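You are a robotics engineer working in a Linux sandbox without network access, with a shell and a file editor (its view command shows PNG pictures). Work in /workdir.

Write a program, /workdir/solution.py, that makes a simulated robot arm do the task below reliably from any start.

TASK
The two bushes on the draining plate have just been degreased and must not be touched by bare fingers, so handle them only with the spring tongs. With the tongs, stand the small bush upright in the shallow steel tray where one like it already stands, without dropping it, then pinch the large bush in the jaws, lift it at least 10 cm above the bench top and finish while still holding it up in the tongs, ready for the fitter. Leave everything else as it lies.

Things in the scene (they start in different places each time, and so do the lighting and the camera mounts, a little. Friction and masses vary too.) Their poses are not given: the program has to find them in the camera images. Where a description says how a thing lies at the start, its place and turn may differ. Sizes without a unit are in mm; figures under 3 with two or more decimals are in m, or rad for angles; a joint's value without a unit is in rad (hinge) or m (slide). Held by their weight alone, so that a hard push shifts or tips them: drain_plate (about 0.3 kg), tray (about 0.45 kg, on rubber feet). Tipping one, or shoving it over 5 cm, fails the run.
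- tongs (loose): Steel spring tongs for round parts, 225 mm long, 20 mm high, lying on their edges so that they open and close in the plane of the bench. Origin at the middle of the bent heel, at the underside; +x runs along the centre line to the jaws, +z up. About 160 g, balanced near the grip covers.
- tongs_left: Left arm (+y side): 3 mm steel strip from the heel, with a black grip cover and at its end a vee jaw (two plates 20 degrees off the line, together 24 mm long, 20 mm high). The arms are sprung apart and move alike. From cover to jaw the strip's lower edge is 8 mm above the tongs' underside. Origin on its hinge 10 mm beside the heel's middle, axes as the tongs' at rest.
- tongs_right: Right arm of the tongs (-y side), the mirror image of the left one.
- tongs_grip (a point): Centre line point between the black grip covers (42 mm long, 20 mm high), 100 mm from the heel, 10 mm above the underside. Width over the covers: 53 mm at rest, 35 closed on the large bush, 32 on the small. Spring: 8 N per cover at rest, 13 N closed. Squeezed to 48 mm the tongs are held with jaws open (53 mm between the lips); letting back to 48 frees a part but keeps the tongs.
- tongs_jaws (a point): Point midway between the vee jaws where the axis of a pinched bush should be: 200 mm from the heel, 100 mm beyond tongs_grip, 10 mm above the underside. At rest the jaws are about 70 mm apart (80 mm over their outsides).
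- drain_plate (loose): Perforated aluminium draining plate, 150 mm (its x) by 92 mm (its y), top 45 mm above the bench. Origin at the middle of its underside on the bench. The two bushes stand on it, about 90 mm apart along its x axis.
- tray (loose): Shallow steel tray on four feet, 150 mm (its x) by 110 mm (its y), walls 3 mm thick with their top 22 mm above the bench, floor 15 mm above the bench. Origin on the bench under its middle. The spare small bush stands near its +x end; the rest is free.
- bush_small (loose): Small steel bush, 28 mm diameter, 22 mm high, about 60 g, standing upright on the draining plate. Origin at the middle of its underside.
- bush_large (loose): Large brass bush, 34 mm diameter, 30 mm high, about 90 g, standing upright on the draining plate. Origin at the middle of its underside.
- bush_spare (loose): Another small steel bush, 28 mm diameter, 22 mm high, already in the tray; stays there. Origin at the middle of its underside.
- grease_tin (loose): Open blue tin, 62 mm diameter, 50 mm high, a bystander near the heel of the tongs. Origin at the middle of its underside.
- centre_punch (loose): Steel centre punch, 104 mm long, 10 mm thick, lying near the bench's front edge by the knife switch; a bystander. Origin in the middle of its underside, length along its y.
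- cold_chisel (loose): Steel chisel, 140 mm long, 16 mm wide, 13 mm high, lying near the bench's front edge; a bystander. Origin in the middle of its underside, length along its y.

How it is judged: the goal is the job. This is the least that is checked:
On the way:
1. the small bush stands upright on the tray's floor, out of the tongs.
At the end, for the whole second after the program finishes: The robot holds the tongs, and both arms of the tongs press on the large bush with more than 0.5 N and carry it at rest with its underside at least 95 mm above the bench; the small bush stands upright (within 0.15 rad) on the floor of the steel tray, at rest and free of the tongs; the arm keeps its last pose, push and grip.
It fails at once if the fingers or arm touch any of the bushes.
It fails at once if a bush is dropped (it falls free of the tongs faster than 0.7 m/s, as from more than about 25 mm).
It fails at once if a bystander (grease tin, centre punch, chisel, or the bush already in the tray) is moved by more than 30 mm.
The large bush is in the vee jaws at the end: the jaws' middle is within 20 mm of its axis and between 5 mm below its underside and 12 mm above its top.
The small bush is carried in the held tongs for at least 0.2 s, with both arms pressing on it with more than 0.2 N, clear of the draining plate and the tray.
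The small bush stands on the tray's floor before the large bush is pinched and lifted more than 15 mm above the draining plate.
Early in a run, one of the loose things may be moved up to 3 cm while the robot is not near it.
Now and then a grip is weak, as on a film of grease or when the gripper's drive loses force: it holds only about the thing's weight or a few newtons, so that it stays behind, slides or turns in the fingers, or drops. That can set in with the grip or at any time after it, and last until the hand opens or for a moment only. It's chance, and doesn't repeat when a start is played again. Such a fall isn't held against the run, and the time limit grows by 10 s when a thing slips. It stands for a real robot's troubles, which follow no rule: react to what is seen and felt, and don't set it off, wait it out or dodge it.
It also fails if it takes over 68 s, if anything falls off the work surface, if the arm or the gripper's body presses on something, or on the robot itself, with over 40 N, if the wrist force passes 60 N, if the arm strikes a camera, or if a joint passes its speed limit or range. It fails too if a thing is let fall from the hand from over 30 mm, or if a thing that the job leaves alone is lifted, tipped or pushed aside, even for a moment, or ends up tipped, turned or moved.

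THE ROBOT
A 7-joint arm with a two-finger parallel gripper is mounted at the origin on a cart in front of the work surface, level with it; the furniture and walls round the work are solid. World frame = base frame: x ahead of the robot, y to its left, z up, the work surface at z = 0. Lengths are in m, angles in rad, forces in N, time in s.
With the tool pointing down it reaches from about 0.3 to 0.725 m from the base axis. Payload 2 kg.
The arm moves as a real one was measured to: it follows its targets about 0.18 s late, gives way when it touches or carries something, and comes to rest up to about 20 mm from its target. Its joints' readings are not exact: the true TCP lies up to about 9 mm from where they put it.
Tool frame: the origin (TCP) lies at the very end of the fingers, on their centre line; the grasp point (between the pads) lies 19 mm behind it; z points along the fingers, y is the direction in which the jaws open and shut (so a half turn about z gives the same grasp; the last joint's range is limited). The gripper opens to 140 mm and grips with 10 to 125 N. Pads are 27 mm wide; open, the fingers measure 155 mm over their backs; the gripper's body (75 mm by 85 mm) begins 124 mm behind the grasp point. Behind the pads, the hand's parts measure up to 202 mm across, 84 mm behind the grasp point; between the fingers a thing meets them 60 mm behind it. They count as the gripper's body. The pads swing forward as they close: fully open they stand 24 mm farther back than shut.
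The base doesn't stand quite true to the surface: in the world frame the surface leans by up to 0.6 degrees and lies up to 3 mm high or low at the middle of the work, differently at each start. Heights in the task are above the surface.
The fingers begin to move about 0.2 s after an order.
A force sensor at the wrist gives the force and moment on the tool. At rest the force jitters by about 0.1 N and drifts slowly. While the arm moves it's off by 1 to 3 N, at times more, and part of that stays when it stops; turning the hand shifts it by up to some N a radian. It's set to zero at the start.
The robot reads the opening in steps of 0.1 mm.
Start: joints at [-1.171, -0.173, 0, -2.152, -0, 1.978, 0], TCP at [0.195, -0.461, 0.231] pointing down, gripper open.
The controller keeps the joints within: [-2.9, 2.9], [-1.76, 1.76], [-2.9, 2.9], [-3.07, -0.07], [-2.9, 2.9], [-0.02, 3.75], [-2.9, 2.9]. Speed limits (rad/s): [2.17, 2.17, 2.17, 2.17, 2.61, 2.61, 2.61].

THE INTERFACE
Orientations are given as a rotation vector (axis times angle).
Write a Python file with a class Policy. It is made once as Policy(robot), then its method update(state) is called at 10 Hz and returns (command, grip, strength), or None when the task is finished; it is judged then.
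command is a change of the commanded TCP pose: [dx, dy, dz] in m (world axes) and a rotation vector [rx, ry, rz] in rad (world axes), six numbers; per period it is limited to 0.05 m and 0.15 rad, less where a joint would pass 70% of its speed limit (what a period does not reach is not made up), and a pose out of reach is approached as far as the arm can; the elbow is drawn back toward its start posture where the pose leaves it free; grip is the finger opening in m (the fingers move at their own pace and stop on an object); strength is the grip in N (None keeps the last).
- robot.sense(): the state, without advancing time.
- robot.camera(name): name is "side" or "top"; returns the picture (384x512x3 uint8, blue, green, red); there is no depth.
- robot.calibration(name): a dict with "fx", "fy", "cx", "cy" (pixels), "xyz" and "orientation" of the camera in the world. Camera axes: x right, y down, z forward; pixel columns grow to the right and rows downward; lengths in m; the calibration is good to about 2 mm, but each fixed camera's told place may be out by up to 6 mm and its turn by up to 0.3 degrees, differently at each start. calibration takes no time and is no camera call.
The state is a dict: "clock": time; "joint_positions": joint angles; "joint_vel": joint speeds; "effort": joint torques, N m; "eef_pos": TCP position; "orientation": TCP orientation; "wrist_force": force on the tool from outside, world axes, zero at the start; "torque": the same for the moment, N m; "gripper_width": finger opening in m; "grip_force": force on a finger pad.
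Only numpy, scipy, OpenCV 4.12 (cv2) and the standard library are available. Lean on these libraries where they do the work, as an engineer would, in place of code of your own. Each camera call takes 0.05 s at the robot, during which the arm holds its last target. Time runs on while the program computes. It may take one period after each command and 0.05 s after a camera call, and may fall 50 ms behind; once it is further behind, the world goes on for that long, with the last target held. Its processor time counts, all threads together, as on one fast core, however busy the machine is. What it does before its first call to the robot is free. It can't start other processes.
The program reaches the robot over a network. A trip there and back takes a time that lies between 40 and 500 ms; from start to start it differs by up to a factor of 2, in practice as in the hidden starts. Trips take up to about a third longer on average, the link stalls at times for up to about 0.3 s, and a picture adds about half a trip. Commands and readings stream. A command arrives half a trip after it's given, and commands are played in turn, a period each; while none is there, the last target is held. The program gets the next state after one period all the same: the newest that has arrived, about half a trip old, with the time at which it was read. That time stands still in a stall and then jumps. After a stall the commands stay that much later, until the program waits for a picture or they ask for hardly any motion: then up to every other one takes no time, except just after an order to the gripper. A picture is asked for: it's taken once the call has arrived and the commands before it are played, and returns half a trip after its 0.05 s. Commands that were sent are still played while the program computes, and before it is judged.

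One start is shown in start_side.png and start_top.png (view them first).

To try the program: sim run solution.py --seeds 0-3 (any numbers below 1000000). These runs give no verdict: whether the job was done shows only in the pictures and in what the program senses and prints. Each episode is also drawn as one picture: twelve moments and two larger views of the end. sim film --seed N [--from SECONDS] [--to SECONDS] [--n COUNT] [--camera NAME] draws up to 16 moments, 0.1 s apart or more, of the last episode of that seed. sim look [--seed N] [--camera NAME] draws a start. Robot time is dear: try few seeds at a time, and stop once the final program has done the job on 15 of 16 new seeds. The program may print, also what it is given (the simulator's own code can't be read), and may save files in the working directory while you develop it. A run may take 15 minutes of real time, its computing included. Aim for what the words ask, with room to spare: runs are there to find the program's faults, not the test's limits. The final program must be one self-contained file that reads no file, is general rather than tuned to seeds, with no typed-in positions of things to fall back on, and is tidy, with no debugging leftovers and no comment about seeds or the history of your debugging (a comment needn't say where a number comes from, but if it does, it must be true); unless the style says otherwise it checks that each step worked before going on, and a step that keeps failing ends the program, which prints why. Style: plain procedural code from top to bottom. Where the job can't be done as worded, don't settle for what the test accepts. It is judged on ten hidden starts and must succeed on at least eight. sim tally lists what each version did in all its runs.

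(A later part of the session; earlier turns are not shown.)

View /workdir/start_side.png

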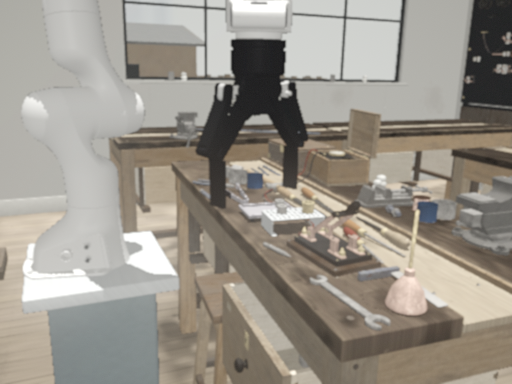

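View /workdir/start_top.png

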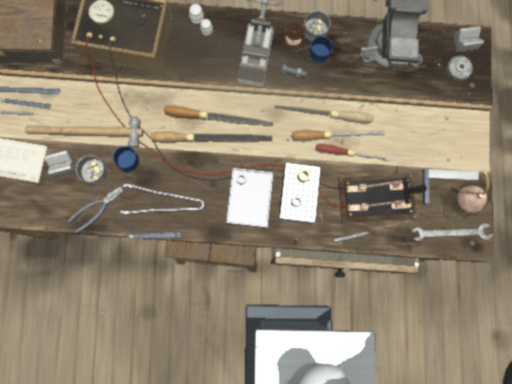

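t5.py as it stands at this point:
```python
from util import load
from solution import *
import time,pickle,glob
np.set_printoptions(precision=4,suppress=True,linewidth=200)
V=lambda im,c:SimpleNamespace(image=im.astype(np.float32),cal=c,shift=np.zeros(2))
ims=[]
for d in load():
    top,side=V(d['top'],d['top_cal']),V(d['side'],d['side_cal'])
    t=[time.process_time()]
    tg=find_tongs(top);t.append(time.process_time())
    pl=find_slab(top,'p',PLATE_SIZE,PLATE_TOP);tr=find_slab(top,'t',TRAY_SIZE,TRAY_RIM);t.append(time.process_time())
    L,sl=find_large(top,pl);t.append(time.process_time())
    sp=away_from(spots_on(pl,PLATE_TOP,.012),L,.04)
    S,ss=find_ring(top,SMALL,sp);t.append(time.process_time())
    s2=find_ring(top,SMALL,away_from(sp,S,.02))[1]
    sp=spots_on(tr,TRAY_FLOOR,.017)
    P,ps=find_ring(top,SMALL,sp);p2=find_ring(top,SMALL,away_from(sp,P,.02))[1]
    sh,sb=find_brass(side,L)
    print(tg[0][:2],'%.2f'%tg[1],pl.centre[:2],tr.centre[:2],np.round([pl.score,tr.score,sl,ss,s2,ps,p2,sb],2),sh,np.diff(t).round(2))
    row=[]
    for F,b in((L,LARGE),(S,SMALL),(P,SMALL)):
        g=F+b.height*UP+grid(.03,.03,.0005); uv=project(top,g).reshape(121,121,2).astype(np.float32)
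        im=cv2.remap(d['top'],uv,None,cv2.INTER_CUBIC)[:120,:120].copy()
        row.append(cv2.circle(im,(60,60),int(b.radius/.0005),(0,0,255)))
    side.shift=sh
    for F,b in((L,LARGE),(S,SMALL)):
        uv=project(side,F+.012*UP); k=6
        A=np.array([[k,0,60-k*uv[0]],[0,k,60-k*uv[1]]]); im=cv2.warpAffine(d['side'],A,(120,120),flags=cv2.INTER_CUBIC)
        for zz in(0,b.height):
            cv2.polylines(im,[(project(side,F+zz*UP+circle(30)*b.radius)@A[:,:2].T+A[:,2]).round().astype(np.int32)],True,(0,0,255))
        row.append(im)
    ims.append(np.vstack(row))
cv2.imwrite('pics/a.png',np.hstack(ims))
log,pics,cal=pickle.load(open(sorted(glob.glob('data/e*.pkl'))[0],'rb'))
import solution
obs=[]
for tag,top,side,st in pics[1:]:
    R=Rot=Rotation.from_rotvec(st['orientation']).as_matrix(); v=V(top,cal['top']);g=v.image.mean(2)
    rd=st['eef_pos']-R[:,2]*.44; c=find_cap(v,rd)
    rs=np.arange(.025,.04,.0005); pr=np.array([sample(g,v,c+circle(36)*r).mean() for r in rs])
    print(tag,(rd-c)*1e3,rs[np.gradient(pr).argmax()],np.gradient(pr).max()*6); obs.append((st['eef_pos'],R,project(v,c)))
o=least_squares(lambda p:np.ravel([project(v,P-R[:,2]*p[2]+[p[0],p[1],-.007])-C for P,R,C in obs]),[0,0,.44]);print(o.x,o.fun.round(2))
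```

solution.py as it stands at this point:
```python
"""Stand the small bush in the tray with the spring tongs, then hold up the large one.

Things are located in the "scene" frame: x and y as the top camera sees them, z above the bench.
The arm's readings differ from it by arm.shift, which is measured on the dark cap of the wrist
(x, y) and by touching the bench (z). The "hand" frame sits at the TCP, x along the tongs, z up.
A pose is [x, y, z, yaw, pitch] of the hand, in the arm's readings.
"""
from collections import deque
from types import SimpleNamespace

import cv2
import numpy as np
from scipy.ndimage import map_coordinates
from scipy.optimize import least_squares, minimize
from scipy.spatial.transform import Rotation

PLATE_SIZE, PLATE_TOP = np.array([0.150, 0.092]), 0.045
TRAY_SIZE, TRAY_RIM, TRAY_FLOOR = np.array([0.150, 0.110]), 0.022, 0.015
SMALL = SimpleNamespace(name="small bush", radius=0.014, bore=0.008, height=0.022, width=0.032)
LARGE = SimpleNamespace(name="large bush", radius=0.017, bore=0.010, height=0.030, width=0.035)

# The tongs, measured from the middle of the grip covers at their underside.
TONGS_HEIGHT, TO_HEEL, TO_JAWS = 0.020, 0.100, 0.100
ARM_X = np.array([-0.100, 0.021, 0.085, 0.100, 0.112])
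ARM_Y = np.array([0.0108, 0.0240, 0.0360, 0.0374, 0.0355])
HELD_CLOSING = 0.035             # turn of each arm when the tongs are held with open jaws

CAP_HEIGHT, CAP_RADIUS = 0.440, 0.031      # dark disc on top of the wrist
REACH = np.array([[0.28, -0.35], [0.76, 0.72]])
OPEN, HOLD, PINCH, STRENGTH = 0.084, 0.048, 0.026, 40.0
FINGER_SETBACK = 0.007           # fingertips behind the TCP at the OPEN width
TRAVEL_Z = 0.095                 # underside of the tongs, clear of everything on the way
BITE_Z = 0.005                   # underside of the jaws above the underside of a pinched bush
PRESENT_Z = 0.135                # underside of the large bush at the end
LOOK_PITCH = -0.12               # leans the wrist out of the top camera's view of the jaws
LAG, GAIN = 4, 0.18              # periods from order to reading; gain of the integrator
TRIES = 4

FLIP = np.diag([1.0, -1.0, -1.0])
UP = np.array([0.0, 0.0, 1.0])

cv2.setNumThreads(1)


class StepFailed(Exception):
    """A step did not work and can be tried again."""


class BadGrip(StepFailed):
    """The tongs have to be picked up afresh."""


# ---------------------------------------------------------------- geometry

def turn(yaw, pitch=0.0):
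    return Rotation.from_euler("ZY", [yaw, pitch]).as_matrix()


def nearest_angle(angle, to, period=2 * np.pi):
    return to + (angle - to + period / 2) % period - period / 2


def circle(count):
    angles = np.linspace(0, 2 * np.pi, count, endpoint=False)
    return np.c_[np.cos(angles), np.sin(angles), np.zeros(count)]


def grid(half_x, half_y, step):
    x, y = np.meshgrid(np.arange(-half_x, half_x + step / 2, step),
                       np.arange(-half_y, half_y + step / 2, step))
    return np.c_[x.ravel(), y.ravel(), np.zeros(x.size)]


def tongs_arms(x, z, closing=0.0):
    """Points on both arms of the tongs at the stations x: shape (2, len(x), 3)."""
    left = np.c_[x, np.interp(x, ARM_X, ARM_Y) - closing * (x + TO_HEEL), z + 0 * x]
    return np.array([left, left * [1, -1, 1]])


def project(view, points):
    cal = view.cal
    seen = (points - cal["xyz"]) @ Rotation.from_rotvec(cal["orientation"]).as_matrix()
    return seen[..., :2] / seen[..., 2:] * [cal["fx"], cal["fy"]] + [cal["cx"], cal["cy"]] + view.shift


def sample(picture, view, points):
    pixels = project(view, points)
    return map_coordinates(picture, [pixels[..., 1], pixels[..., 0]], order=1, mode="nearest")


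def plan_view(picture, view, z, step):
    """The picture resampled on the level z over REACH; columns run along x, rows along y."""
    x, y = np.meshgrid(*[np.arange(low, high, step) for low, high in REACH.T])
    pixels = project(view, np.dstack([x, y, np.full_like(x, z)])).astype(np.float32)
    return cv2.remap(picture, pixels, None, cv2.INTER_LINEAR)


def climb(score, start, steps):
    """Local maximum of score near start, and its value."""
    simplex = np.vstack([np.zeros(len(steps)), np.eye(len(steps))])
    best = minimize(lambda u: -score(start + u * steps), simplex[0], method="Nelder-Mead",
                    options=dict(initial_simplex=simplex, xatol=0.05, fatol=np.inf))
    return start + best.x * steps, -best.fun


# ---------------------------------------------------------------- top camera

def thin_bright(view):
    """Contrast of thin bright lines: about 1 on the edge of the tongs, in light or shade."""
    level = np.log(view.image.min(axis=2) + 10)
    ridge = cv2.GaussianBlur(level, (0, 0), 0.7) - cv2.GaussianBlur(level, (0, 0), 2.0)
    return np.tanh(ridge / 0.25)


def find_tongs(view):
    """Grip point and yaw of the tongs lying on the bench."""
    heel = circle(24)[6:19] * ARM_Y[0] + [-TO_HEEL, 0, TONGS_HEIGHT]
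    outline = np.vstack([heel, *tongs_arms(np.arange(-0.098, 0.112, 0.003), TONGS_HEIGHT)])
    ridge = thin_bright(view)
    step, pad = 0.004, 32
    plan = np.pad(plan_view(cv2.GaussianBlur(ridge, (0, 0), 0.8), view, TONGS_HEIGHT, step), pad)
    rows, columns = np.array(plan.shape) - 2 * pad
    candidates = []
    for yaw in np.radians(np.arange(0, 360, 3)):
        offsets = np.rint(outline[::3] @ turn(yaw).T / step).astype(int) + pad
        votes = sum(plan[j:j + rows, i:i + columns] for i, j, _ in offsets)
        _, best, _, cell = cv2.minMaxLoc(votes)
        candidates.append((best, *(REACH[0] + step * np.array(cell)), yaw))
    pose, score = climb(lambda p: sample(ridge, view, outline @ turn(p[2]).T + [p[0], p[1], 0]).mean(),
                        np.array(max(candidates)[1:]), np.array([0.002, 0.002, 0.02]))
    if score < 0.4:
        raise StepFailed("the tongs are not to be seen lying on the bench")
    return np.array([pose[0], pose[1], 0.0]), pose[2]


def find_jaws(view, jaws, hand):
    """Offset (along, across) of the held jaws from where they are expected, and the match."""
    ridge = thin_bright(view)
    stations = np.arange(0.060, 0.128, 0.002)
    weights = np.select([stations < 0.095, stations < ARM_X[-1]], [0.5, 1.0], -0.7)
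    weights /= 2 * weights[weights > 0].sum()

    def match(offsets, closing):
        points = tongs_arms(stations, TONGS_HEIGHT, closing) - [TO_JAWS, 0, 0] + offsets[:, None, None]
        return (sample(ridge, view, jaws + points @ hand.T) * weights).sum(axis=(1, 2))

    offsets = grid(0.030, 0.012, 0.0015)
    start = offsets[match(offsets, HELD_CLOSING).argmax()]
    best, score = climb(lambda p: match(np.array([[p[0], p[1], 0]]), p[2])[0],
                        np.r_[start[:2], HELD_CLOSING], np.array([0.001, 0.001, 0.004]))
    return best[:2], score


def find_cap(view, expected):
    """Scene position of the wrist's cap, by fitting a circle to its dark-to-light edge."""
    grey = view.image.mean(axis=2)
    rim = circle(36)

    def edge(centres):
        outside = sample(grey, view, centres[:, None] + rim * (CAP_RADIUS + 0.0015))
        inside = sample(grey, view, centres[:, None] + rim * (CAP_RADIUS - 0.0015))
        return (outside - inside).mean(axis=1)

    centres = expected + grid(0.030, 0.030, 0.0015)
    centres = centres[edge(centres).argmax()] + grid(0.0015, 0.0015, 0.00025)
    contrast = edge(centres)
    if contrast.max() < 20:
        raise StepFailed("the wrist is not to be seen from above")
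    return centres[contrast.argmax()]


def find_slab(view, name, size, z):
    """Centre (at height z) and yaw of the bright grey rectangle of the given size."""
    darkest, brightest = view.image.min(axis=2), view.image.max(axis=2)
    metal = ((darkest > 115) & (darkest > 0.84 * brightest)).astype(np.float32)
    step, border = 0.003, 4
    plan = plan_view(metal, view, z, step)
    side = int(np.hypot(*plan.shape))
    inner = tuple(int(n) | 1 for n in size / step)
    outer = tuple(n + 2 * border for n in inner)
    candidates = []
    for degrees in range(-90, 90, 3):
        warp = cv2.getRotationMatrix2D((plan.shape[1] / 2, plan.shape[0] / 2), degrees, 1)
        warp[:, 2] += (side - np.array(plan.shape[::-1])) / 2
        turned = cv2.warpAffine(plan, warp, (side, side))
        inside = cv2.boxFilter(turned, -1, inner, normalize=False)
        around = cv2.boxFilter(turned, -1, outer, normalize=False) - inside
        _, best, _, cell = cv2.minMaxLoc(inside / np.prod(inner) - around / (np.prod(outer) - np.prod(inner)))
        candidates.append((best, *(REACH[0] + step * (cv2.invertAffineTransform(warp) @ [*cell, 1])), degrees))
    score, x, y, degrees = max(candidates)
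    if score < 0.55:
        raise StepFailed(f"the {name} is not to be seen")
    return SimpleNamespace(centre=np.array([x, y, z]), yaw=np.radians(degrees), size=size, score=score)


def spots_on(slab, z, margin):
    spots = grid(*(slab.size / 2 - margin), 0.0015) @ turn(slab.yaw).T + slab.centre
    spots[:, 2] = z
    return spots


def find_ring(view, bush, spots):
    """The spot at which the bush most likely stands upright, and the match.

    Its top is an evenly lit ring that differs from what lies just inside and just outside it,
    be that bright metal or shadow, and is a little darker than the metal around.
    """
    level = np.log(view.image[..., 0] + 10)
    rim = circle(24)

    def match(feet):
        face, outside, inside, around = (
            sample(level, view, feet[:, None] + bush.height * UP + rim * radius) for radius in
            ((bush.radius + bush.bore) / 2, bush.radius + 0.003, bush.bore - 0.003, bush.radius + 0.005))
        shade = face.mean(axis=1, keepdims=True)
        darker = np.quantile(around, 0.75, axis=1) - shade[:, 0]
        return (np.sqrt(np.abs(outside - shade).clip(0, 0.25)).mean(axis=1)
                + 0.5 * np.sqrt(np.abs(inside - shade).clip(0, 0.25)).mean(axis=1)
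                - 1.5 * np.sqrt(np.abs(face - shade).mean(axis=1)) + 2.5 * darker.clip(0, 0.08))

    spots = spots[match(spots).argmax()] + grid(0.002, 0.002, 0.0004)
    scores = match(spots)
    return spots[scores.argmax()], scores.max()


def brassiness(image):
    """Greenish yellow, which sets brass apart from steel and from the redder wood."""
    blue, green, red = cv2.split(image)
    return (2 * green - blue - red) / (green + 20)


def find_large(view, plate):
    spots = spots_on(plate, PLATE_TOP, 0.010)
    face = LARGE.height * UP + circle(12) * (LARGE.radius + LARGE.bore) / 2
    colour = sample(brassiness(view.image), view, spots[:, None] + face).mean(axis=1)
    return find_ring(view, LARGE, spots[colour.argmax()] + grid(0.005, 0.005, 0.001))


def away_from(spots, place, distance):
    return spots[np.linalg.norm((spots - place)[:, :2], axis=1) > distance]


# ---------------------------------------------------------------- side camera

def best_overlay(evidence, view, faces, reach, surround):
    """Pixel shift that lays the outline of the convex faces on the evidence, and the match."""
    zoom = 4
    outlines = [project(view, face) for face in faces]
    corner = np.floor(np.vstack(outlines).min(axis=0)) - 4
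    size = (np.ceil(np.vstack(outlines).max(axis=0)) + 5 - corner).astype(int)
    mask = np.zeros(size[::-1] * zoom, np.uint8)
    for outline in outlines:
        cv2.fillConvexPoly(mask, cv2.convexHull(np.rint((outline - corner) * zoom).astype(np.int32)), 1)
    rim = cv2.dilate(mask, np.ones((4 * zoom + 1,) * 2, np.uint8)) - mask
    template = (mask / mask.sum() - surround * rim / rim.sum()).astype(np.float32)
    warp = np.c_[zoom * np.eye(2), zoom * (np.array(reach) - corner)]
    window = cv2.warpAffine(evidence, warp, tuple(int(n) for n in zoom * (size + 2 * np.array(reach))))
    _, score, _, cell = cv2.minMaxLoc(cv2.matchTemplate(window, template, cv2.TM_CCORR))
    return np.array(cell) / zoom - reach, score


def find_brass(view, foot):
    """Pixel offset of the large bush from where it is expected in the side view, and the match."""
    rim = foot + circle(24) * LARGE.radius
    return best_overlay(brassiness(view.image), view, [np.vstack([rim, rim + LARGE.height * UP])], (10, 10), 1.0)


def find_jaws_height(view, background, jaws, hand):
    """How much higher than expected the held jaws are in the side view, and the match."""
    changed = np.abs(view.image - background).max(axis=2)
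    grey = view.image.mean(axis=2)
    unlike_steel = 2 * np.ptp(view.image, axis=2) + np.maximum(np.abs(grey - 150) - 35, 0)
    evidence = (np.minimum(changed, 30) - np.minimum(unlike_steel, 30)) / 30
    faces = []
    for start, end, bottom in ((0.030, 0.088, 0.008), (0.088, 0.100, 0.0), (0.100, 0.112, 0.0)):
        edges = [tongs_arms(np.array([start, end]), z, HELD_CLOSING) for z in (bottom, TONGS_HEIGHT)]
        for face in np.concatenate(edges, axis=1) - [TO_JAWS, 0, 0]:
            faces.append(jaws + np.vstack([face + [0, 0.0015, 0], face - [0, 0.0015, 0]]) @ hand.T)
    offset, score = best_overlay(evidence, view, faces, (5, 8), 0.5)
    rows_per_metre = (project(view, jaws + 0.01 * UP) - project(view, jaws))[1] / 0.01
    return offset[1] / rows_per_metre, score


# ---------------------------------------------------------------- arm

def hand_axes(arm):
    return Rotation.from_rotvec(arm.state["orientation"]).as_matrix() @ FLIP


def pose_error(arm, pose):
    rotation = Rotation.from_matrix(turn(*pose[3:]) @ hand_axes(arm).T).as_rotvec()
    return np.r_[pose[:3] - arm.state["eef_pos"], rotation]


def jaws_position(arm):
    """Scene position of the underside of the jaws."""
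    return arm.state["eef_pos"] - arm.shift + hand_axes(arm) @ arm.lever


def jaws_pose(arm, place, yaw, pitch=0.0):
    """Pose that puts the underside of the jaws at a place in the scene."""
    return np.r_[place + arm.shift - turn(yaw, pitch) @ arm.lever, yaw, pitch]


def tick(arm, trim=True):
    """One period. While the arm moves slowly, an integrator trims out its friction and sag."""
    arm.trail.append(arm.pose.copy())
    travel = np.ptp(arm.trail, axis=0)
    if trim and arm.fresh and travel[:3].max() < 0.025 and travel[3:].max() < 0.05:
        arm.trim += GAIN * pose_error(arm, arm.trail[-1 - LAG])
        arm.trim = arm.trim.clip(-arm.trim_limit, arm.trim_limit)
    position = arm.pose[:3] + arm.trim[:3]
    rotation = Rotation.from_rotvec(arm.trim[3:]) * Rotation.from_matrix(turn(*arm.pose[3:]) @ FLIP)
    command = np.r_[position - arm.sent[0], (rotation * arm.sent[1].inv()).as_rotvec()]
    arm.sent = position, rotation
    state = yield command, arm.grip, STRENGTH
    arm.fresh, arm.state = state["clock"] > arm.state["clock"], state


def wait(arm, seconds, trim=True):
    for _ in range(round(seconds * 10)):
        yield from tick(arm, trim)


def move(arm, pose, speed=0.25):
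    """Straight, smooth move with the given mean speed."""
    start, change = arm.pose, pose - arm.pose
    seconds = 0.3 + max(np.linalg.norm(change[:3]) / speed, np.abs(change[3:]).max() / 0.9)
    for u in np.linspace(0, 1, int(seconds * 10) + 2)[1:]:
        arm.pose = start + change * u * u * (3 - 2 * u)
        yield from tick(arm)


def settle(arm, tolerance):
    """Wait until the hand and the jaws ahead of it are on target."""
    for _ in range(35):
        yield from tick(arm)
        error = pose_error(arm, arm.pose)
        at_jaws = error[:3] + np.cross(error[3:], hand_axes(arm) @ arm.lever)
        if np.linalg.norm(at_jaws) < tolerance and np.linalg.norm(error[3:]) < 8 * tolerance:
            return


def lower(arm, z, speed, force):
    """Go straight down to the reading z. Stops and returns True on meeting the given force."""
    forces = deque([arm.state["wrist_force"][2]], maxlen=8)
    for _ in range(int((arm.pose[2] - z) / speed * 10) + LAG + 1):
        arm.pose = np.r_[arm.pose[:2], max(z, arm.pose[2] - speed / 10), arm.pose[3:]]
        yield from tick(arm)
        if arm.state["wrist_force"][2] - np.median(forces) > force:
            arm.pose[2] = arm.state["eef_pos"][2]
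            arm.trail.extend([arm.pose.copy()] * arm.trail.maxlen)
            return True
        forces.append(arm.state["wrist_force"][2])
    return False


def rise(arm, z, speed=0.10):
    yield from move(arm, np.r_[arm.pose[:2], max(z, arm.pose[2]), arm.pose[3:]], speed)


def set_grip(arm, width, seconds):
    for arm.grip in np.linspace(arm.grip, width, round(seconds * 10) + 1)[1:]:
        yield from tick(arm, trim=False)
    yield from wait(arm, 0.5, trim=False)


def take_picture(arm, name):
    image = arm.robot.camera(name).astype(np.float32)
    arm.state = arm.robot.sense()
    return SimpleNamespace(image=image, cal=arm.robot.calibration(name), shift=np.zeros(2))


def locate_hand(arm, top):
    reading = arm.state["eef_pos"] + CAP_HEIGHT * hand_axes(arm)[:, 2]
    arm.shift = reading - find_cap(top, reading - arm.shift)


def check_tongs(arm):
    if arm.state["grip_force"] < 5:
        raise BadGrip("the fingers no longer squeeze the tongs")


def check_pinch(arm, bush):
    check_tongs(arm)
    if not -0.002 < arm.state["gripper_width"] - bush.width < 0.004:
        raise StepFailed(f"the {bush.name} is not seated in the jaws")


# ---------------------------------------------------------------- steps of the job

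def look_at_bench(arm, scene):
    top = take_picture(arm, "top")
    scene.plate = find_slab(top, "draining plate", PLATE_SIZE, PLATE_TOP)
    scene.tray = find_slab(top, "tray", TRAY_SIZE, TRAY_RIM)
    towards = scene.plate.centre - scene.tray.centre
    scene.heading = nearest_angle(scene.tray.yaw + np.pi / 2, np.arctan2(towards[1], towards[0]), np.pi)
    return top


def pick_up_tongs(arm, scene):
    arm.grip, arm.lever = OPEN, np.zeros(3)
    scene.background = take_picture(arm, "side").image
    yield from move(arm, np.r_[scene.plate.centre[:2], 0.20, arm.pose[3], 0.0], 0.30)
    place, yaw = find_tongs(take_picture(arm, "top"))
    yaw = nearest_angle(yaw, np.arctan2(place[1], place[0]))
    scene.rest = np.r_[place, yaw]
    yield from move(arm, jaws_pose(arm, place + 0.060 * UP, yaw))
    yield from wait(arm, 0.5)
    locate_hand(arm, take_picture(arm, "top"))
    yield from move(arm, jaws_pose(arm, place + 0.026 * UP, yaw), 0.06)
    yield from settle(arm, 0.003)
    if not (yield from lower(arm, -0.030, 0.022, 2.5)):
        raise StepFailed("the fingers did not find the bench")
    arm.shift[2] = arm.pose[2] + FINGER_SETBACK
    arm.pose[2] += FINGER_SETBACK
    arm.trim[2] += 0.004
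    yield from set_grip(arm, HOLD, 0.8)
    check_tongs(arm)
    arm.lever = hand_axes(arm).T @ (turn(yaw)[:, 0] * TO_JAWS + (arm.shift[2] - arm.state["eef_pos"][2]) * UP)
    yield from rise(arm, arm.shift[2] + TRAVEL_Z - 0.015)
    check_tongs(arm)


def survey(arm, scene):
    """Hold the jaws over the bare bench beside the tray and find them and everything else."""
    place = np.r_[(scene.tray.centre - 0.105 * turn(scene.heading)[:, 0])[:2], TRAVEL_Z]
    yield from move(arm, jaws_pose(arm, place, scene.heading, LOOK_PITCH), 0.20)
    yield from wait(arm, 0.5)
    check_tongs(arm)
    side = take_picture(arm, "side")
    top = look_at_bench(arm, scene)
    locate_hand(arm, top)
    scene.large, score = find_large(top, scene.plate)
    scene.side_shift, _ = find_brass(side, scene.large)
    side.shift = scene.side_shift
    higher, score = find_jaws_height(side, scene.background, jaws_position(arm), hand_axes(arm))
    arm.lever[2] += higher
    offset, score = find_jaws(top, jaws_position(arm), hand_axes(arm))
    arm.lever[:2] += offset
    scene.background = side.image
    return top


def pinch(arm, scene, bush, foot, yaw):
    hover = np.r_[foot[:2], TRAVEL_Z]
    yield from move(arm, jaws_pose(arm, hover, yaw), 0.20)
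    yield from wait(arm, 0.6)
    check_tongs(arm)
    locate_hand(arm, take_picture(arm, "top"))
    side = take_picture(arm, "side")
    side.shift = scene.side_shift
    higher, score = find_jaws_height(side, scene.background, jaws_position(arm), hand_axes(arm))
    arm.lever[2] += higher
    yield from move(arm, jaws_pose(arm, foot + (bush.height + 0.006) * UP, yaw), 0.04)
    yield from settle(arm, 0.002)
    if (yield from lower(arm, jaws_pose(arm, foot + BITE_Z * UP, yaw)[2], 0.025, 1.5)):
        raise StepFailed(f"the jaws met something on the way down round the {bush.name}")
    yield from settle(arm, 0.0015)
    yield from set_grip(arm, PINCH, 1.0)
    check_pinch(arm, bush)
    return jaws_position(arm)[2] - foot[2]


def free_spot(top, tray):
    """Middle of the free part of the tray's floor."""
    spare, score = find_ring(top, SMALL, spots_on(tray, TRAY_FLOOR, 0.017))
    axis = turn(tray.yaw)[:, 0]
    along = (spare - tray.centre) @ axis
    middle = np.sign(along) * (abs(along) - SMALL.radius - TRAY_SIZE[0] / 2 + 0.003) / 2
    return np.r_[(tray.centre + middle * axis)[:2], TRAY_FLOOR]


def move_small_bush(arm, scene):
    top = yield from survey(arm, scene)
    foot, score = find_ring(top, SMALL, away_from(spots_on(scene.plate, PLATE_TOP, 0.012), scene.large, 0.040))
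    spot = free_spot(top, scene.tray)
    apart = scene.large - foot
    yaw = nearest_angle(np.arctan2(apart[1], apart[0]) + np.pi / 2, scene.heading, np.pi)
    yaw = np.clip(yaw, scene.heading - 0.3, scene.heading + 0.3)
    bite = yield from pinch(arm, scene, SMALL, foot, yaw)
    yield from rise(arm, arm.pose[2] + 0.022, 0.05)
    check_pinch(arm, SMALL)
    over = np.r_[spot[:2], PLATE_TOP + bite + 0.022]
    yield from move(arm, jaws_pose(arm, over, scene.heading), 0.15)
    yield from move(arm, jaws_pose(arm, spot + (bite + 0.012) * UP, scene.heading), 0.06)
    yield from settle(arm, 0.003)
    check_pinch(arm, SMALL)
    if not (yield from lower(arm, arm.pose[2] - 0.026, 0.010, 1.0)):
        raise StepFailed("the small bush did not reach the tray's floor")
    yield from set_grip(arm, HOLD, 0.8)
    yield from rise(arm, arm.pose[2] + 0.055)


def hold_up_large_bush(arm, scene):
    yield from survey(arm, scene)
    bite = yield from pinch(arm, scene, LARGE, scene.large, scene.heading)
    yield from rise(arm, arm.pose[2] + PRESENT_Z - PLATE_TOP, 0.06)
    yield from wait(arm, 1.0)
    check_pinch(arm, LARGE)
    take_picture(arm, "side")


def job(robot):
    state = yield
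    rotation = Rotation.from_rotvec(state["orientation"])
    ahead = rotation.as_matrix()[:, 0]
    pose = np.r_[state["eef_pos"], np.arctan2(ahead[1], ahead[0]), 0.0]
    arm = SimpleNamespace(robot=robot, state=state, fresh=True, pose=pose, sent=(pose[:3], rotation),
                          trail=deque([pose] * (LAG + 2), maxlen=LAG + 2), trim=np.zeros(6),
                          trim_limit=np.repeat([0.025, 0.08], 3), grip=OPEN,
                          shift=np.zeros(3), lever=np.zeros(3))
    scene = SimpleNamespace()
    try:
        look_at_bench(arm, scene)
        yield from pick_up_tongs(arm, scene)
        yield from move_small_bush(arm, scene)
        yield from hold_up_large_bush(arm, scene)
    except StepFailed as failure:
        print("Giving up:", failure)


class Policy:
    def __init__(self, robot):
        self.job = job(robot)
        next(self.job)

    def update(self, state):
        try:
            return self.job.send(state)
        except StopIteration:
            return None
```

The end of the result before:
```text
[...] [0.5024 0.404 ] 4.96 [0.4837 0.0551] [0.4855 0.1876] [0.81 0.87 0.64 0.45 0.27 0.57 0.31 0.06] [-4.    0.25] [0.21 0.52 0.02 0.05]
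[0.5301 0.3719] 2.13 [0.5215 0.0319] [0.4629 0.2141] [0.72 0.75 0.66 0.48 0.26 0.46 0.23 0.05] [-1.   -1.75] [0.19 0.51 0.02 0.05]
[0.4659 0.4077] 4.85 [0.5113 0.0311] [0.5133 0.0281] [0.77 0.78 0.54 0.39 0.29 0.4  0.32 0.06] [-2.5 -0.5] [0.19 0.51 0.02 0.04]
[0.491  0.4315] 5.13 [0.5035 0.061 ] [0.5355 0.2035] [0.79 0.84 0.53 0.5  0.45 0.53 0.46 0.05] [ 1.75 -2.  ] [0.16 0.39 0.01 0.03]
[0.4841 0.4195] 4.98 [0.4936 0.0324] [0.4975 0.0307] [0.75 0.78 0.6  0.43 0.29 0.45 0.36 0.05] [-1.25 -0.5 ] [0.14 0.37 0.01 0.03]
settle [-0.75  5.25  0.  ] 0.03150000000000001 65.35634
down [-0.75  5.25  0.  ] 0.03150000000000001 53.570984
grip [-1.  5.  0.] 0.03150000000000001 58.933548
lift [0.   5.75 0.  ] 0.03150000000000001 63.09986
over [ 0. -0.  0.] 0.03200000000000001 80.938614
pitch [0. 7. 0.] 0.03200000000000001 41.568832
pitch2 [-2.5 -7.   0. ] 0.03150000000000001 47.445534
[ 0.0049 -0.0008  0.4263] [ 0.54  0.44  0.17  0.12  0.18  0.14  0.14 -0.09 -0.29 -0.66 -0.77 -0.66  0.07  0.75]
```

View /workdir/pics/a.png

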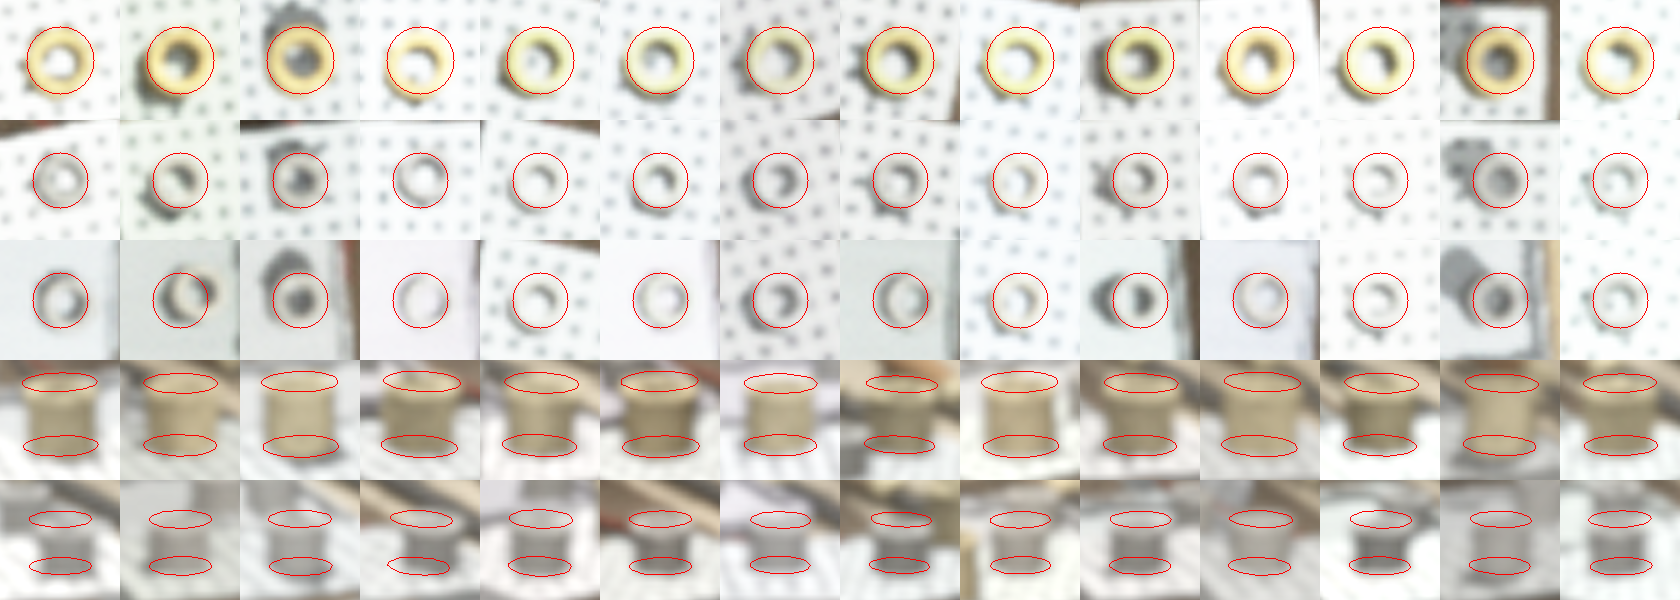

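```bash
cd /workdir; python3 - <<'E'
s=open('solution.py').read()
a=s.index('def find_slab('); b=s.index('def spots_on(')
s=s[:a]+'''def brassiness(image):
    """Greenish yellow, which sets brass apart from steel and from the redder wood."""
    blue, green, red = cv2.split(image)
    return (2 * green - blue - red) / (green + 20)


def find_plate_and_tray(view):
    """The two bright grey rectangles on the bench; the plate is the one with brass on it."""
    darkest, brightest = view.image.min(axis=2), view.image.max(axis=2)
    metal = ((darkest > 115) & (darkest > 0.84 * brightest)).astype(np.float32)
    step = 0.005
    plan = plan_view(metal, view, (PLATE_TOP + TRAY_RIM) / 2, step)
    side = int(np.hypot(*plan.shape))
    inner = tuple(int(n) | 1 for n in (PLATE_SIZE + TRAY_SIZE) / 2 / step)
    outer = tuple(n + 6 for n in inner)
    candidates = []
    for degrees in range(-90, 90, 5):
        warp = cv2.getRotationMatrix2D((plan.shape[1] / 2, plan.shape[0] / 2), degrees, 1)
        warp[:, 2] += (side - np.array(plan.shape[::-1])) / 2
        turned = cv2.warpAffine(plan, warp, (side, side))
        inside = cv2.boxFilter(turned, -1, inner, normalize=False)
        around = cv2.boxFilter(turned, -1, outer, normalize=False) - inside
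        scores = inside / np.prod(inner) - around / (np.prod(outer) - np.prod(inner))
        for _ in range(2):
            _, best, _, cell = cv2.minMaxLoc(scores)
            centre = REACH[0] + step * (cv2.invertAffineTransform(warp) @ [*cell, 1])
            candidates.append((best, *centre, np.radians(degrees)))
            cv2.circle(scores, cell, inner[1], 0, -1)
    first = max(candidates)
    second = max(c for c in candidates if np.hypot(c[1] - first[1], c[2] - first[2]) > PLATE_SIZE[1])
    if second[0] < 0.5:
        raise StepFailed("the draining plate and the tray are not both to be seen")

    brass = brassiness(cv2.GaussianBlur(view.image, (0, 0), 1.0))
    metal = cv2.GaussianBlur(metal, (0, 0), 1.5)

    def on_slab(points, pose, z):
        return points @ turn(pose[2]).T + [pose[0], pose[1], z]

    def most_brass(candidate):
        return sample(brass, view, on_slab(grid(0.060, 0.030, 0.003), candidate[1:], PLATE_TOP)).max()

    def refine(candidate, size, z):
        area = grid(*size / 2, 0.005)
        area -= area.mean(axis=0)
        pose, _ = climb(lambda p: sample(metal, view, on_slab(area, p, z)).mean(),
                        np.array(candidate[1:]), np.array([0.003, 0.003, 0.03]))
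        return SimpleNamespace(centre=np.array([pose[0], pose[1], z]), yaw=pose[2], size=size)

    tray, plate = sorted([first, second], key=most_brass)
    return refine(plate, PLATE_SIZE, PLATE_TOP), refine(tray, TRAY_SIZE, TRAY_RIM)


'''+s[b:]
a=s.rindex('def brassiness('); b=s.index('def find_large(')
s=s[:a]+s[b:]
s=s.replace('''    scene.plate = find_slab(top, "draining plate", PLATE_SIZE, PLATE_TOP)
    scene.tray = find_slab(top, "tray", TRAY_SIZE, TRAY_RIM)
''','''    scene.plate, scene.tray = find_plate_and_tray(top)
''').replace('0.440, 0.031 ','0.430, 0.032 ')
open('solution.py','w').write(s)
t=open('t5.py').read()
t=t.replace("pl=find_slab(top,'p',PLATE_SIZE,PLATE_TOP);tr=find_slab(top,'t',TRAY_SIZE,TRAY_RIM)","pl,tr=find_plate_and_tray(top)").replace("pl.score,tr.score","pl.yaw,tr.yaw")
t=t[:t.index('log,pics')]
open('t5.py','w').write(t)
E
python3 t5.py
cat > dbg_tail.py <<'E'


import pickle as _pk, time as _tm, builtins as _bi, copy as _cp
np.set_printoptions(precision=1,suppress=True,linewidth=220)
_D=dict(log=[],pics=[],calls=[]); _A={}
def _wrap(name,fmt):
    f=globals()[name]
    def g(*a):
        args=[len(_D['pics'])-1-[id(p) for p in _A['views']][::-1].index(id(x)) if isinstance(x,SimpleNamespace) and hasattr(x,'image') else None for x in a]
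        r=f(*a)
        _D['calls'].append((name,args[0],a[0].shift.copy(),[_cp.deepcopy(x) for x in a[1:] if getattr(x,'size',0) is not None and np.size(getattr(x,'size',0))<3 and not(isinstance(x,np.ndarray) and x.size>100)],_cp.deepcopy(r)))
        if fmt: print('  %.1f'%_A['arm'].state['clock'],name,fmt(a,r))
        return r
    globals()[name]=g
_A['views']=[]
_tp=take_picture
def take_picture(arm,name):
    _A['arm']=arm; v=_tp(arm,name); _A['views'].append(v)
    _D['pics'].append((name,v.image.astype(np.uint8),v.cal,arm.state,arm.shift.copy(),arm.lever.copy())); return v
_tk=tick
def tick(arm,trim=True):
    _D['log'].append(dict(arm.state,pose=arm.pose.copy(),b=arm.trim[:3].copy(),br=arm.trim[3:].copy(),grip=arm.grip,tag=_A.get('tag',''),jaws=jaws_position(arm)))
    yield from _tk(arm,trim)
_wrap('find_tongs',lambda a,r:'%s %.2f'%(r[0]*1e3,r[1]))
_wrap('find_cap',lambda a,r:'d%s shift%s'%((r-a[1])[:2]*1e3,(_A['arm'].shift-r+a[1])*1e3))
_wrap('find_jaws',lambda a,r:'%s %.2f lever%s'%(r[0]*1e3,r[1],_A['arm'].lever*1e3))
_wrap('find_ring',lambda a,r:'%s %s %.2f'%(a[1].name,r[0]*1e3,r[1]))
_wrap('find_jaws_height',lambda a,r:'%.1f %.2f px%s'%(r[0]*1e3,r[1],_A['ov'][0]))
_wrap('find_brass',lambda a,r:'%s %.3f'%(r[0],r[1]))
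_bo=best_overlay
def best_overlay(*a):
    _A['ov']=_bo(*a); return _A['ov']
def _wg(name):
    f=globals()[name]
    def g(arm,*a,**k):
        t=arm.state['clock']; old=_A.get('tag',''); _A['tag']=name; F=arm.state['wrist_force']
        r=yield from f(arm,*a,**k)
        _A['tag']=old; s=arm.state
        if name in('lower','set_grip') or (name=='settle' and s['clock']-t>2):
            print('  %.1f'%s['clock'],name,'%.1fs'%(s['clock']-t),r,'jaws',jaws_position(arm)*1e3,'w%.1f f%.1f'%(s['gripper_width']*1e3,s['grip_force']),'dF',(s['wrist_force']-F)@hand_axes(arm))
        return r
    globals()[name]=g
for _n in('lower','set_grip','settle','move','wait'): _wg(_n)
_P=Policy
class Policy(_P):
    def update(self,state):
        r=super().update(state)
        if r is None or (state['clock']>66 and len(_D['log'])%10==0):
            if 'fn' not in _A: _A['fn']='data/r%d.pkl'%(_tm.time_ns()//10**6%10**8); print(_A['fn'])
            _pk.dump(_D,open(_A['fn'],'wb'))
        if r is None: print('END w%.1f f%.1f'%(state['gripper_width']*1e3,state['grip_force']))
        return r
E
cat solution.py dbg_tail.py > dbg.py; sim run dbg.py --seeds 0-1
```

```text
[0.4881 0.4185] 4.76 [0.4783 0.0363] [0.5302 0.1883] [-0.23  0.05  0.63  0.53  0.26  0.5   0.27  0.08] [-1.75 -0.25] [0.21 0.13 0.02 0.05]
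[0.5037 0.4194] 4.90 [0.5198 0.0369] [0.5333 0.2139] [-0.14 -0.02  0.69  0.58  0.29  0.49  0.29  0.05] [4.5 1.5] [0.19 0.12 0.02 0.04]
[0.5041 0.4254] 4.64 [0.4776 0.0214] [0.5251 0.1951] [-0.14 -0.11  0.54  0.55  0.32  0.53  0.3   0.07] [-1.25 -1.  ] [0.19 0.12 0.02 0.05]
[0.5033 0.4257] 5.43 [0.4849 0.0072] [0.4733 0.226 ] [ 0.03 -0.08  0.49  0.47  0.25  0.39  0.2   0.08] [0. 2.] [0.18 0.13 0.02 0.05]
[0.531  0.4167] 4.71 [0.5127 0.0275] [0.5276 0.2145] [ 0.24 -0.08  0.51  0.41  0.27  0.48  0.24  0.06] [ 2.   -1.25] [0.2  0.12 0.02 0.04]
[0.512  0.4511] 5.25 [0.4689 0.0188] [0.4583 0.2127] [ 0.16 -0.11  0.56  0.52  0.3   0.43  0.24  0.08] [-0.5  -1.25] [0.13 0.09 0.02 0.03]
[0.5046 0.4644] 5.52 [0.4873 0.0579] [0.5466 0.2615] [-0.34 -0.04  0.47  0.46  0.3   0.48  0.26  0.08] [ 0.   -2.75] [0.14 0.1  0.02 0.03]
[0.4968 0.4445] 5.21 [0.5295 0.0467] [0.4668 0.2288] [0.22 0.08 0.62 0.56 0.27 0.47 0.28 0.05] [-2.25 -1.25] [0.14 0.1  0.01 0.04]
[0.4666 0.426 ] 5.12 [0.4811 0.0617] [0.5358 0.2095] [ 0.19 -0.03  0.54  0.46  0.29  0.5   0.25  0.05] [1.25 1.  ] [0.16 0.09 0.01 0.03]
[0.5024 0.404 ] 4.96 [0.4843 0.0554] [0.4864 0.1868] [-0.09 -0.1   0.64  0.45  0.23  0.57  0.31  0.06] [-4.    0.25] [0.15 0.09 0.01 0.03]
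[0.5301 0.3719] 2.13 [0.5209 0.0309] [0.4629 0.2131] [-0.18  0.08  0.66  0.48  0.23  0.46  0.23  0.05] [-1.   -1.75] [0.15 0.09 0.02 0.03]
[0.4659 0.4077] 4.85 [0.5102 0.0304] [0.5043 0.19  ] [-0.09 -0.1   0.54  0.39  0.29  0.4   0.26  0.06] [-2.5 -0.5] [0.16 0.08 0.01 0.03]
[0.491  0.4315] 5.13 [0.505  0.0618] [0.5353 0.2028] [ 0.02 -0.09  0.53  0.5   0.45  0.52  0.46  0.05] [ 1.75 -2.  ] [0.13 0.08 0.01 0.03]
[0.4841 0.4195] 4.98 [0.4941 0.0325] [0.4924 0.2062] [ 0.36 -0.01  0.6   0.43  0.29  0.48  0.22  0.05] [-1.5 -0.5] [0.14 0.09 0.01 0.02]
seed 0: ran (43.71 s, 0.41 s of it while the program computed)
  peaks (forces smoothed over 0.04 s; joint_speed as a share of its limit): {'wrist_N': 8.91, 'joint_speed': 0.4}
  printed:
      2.8 find_tongs [488.1 418.4   0. ] 4.76
      5.5 find_cap d[ 2.2 -3. ] shift[-2.2  3.   0. ]
      8.2 lower 1.5s True jaws [487.  417.5   0.1] w84.0 f8.4 dF [ 3.  -2.6 13.1]
      9.5 set_grip 1.3s None jaws [489.8 420.6  -1.6] w48.4 f10.3 dF [ -2.6   2.6 -14.5]
      12.1 find_cap d[2.5 1. ] shift[-4.8  2.   7.1]
      12.1 find_ring large bush [450.2  55.2  45. ] 0.64
      12.1 find_brass [-1.8 -0.2] 0.077
      12.1 find_jaws_height -4.1 0.66 px[0.8 1.2]
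      12.1 find_jaws [ 1.4 -5.5] 0.66 lever[100.   -0.   -1.7]
      12.1 find_ring small bush [508.4  10.8  45. ] 0.56
      12.1 find_ring small bush [578.8 178.4  15. ] 0.54
      14.8 find_cap d[0.2 2.3] shift[-5.  -0.3  7.1]
      15.0 find_jaws_height 0.7 0.58 px[ 0.8 -0.2]
      19.4 settle 3.5s None jaws [512.   11.   72.2] w48.4 f10.3 dF [ 0.1 -0.  -0.1]
      20.8 lower 1.4s False jaws [505.3   9.7  51.6] w48.4 f10.3 dF [0.1 0.  0.3]
      22.6 set_grip 1.5s None jaws [510.1  11.3  48.2] w30.4 f39.5 dF [-0.4 -0.3  0.4]
      28.2 lower 1.6s True jaws [514.6 186.5  19. ] w30.4 f39.6 dF [-0.4  0.4  1.3]
      29.5 set_grip 1.3s None jaws [512.9 185.2  16.3] w48.1 f10.4 dF [ 0.1  0.2 -0.8]
      32.4 find_cap d[ 0.2 -3. ] shift[-5.2  2.7  7.1]
      32.4 find_ring large bush [450.2  55.1  45. ] 0.63
      32.4 find_brass [-1.8 -0.2] 0.078
      32.4 find_jaws_height 4.9 0.39 px[ 3.  -1.5]
      32.4 find_jaws [ 2.4 -1.4] 0.65 lever[101.4  -5.5   3.9]
      34.9 find_cap d[-0.7  5. ] shift[-4.5 -2.3  7.1]
      35.0 find_jaws_height -6.3 0.64 px[4.2 2.2]
      37.5 lower 1.7s False jaws [449.2  54.6  48.8] w48.1 f10.4 dF [0.4 0.2 0.1]
      39.3 set_grip 1.5s None jaws [449.9  55.   48.8] w33.5 f41.0 dF [-0.2  0.2 -0.1]
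    data/r15726735.pkl
    END w33.5 f40.9
seed 1: ran (48.8 s, 0.42 s of it while the program computed)
  peaks (forces smoothed over 0.04 s; joint_speed as a share of its limit): {'wrist_N': 8.05, 'joint_speed': 0.37}
  printed:
      2.7 find_tongs [526.5 409.    0. ] 4.90
      5.3 find_cap d[-6.5  2.3] shift[ 6.5 -2.3  0. ]
      8.2 lower 1.7s True jaws [527.9 410.2  -4.5] w84.0 f5.3 dF [ 0.9 -3.   9.3]
      9.6 set_grip 1.3s None jaws [530.  411.8  -1.8] w48.3 f9.1 dF [-0.8  2.7 -8.4]
      12.0 find_cap d[1.8 0.2] shift[ 4.7 -2.5  2.5]
      12.0 find_ring large bush [543.4  45.1  45. ] 0.69
      12.0 find_brass [4.8 1.5] 0.047
      12.0 find_jaws_height -3.3 0.56 px[-3.2  1. ]
      12.0 find_jaws [-14.9  -7.2] 0.64 lever[100.    0.   -1.1]
      12.0 find_ring small bush [475.5  33.3  45. ] 0.60
      12.0 find_ring small bush [579.9 195.2  15. ] 0.49
      14.8 find_cap d[0.3 3.8] shift[ 4.5 -6.3  2.5]
      15.0 find_jaws_height -0.0 0.53 px[4.5 0. ]
      18.7 lower 1.4s False jaws [477.7  33.8  51.1] w48.3 f9.0 dF [0.1 0.  0. ]
      21.9 settle 3.2s None jaws [476.3  33.7  48.8] w48.3 f9.0 dF [ 0.1 -0.1 -0.2]
      23.4 set_grip 1.5s None jaws [476.4  33.7  49.7] w30.5 f39.5 dF [-0.3  0.2  0.3]
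      29.2 lower 1.7s True jaws [515.7 214.1  19. ] w30.5 f39.5 dF [-0.7  0.4  1.5]
      30.5 set_grip 1.3s None jaws [516.1 213.5  18.7] w48.1 f9.1 dF [ 0.2 -0.1 -0.9]
      33.1 find_cap d[-0.5 -4. ] shift[ 5.  -2.3  2.5]
      33.1 find_ring large bush [543.4  44.7  45. ] 0.68
      33.1 find_brass [4.5 1.2] 0.046
      33.1 find_jaws_height -1.7 0.28 px[0.2 0.5]
      33.1 find_jaws [18.8  0.6] 0.78 lever[85.1 -7.2 -2.7]
      35.5 find_cap d[0.2 3.8] shift[ 4.7 -6.   2.5]
      35.7 find_jaws_height 4.3 0.42 px[-0.5 -1.5]
      40.2 lower 1.7s False jaws [547.4  45.3  51.5] w48.1 f9.1 dF [-0.  -0.3  0.2]
      42.9 settle 2.7s None jaws [544.6  45.1  50.4] w48.1 f9.1 dF [ 0.2 -0.2 -0.6]
      44.4 set_grip 1.5s None jaws [543.6  44.8  50.4] w34.1 f39.3 dF [-0.1  0.4  0.2]
    data/r15745236.pkl
    END w34.0 f39.3
seed 0 drawn, picture: /workdir/pics/film_17_0.png
seed 1 drawn, picture: /workdir/pics/film_17_1.png
2 run
```

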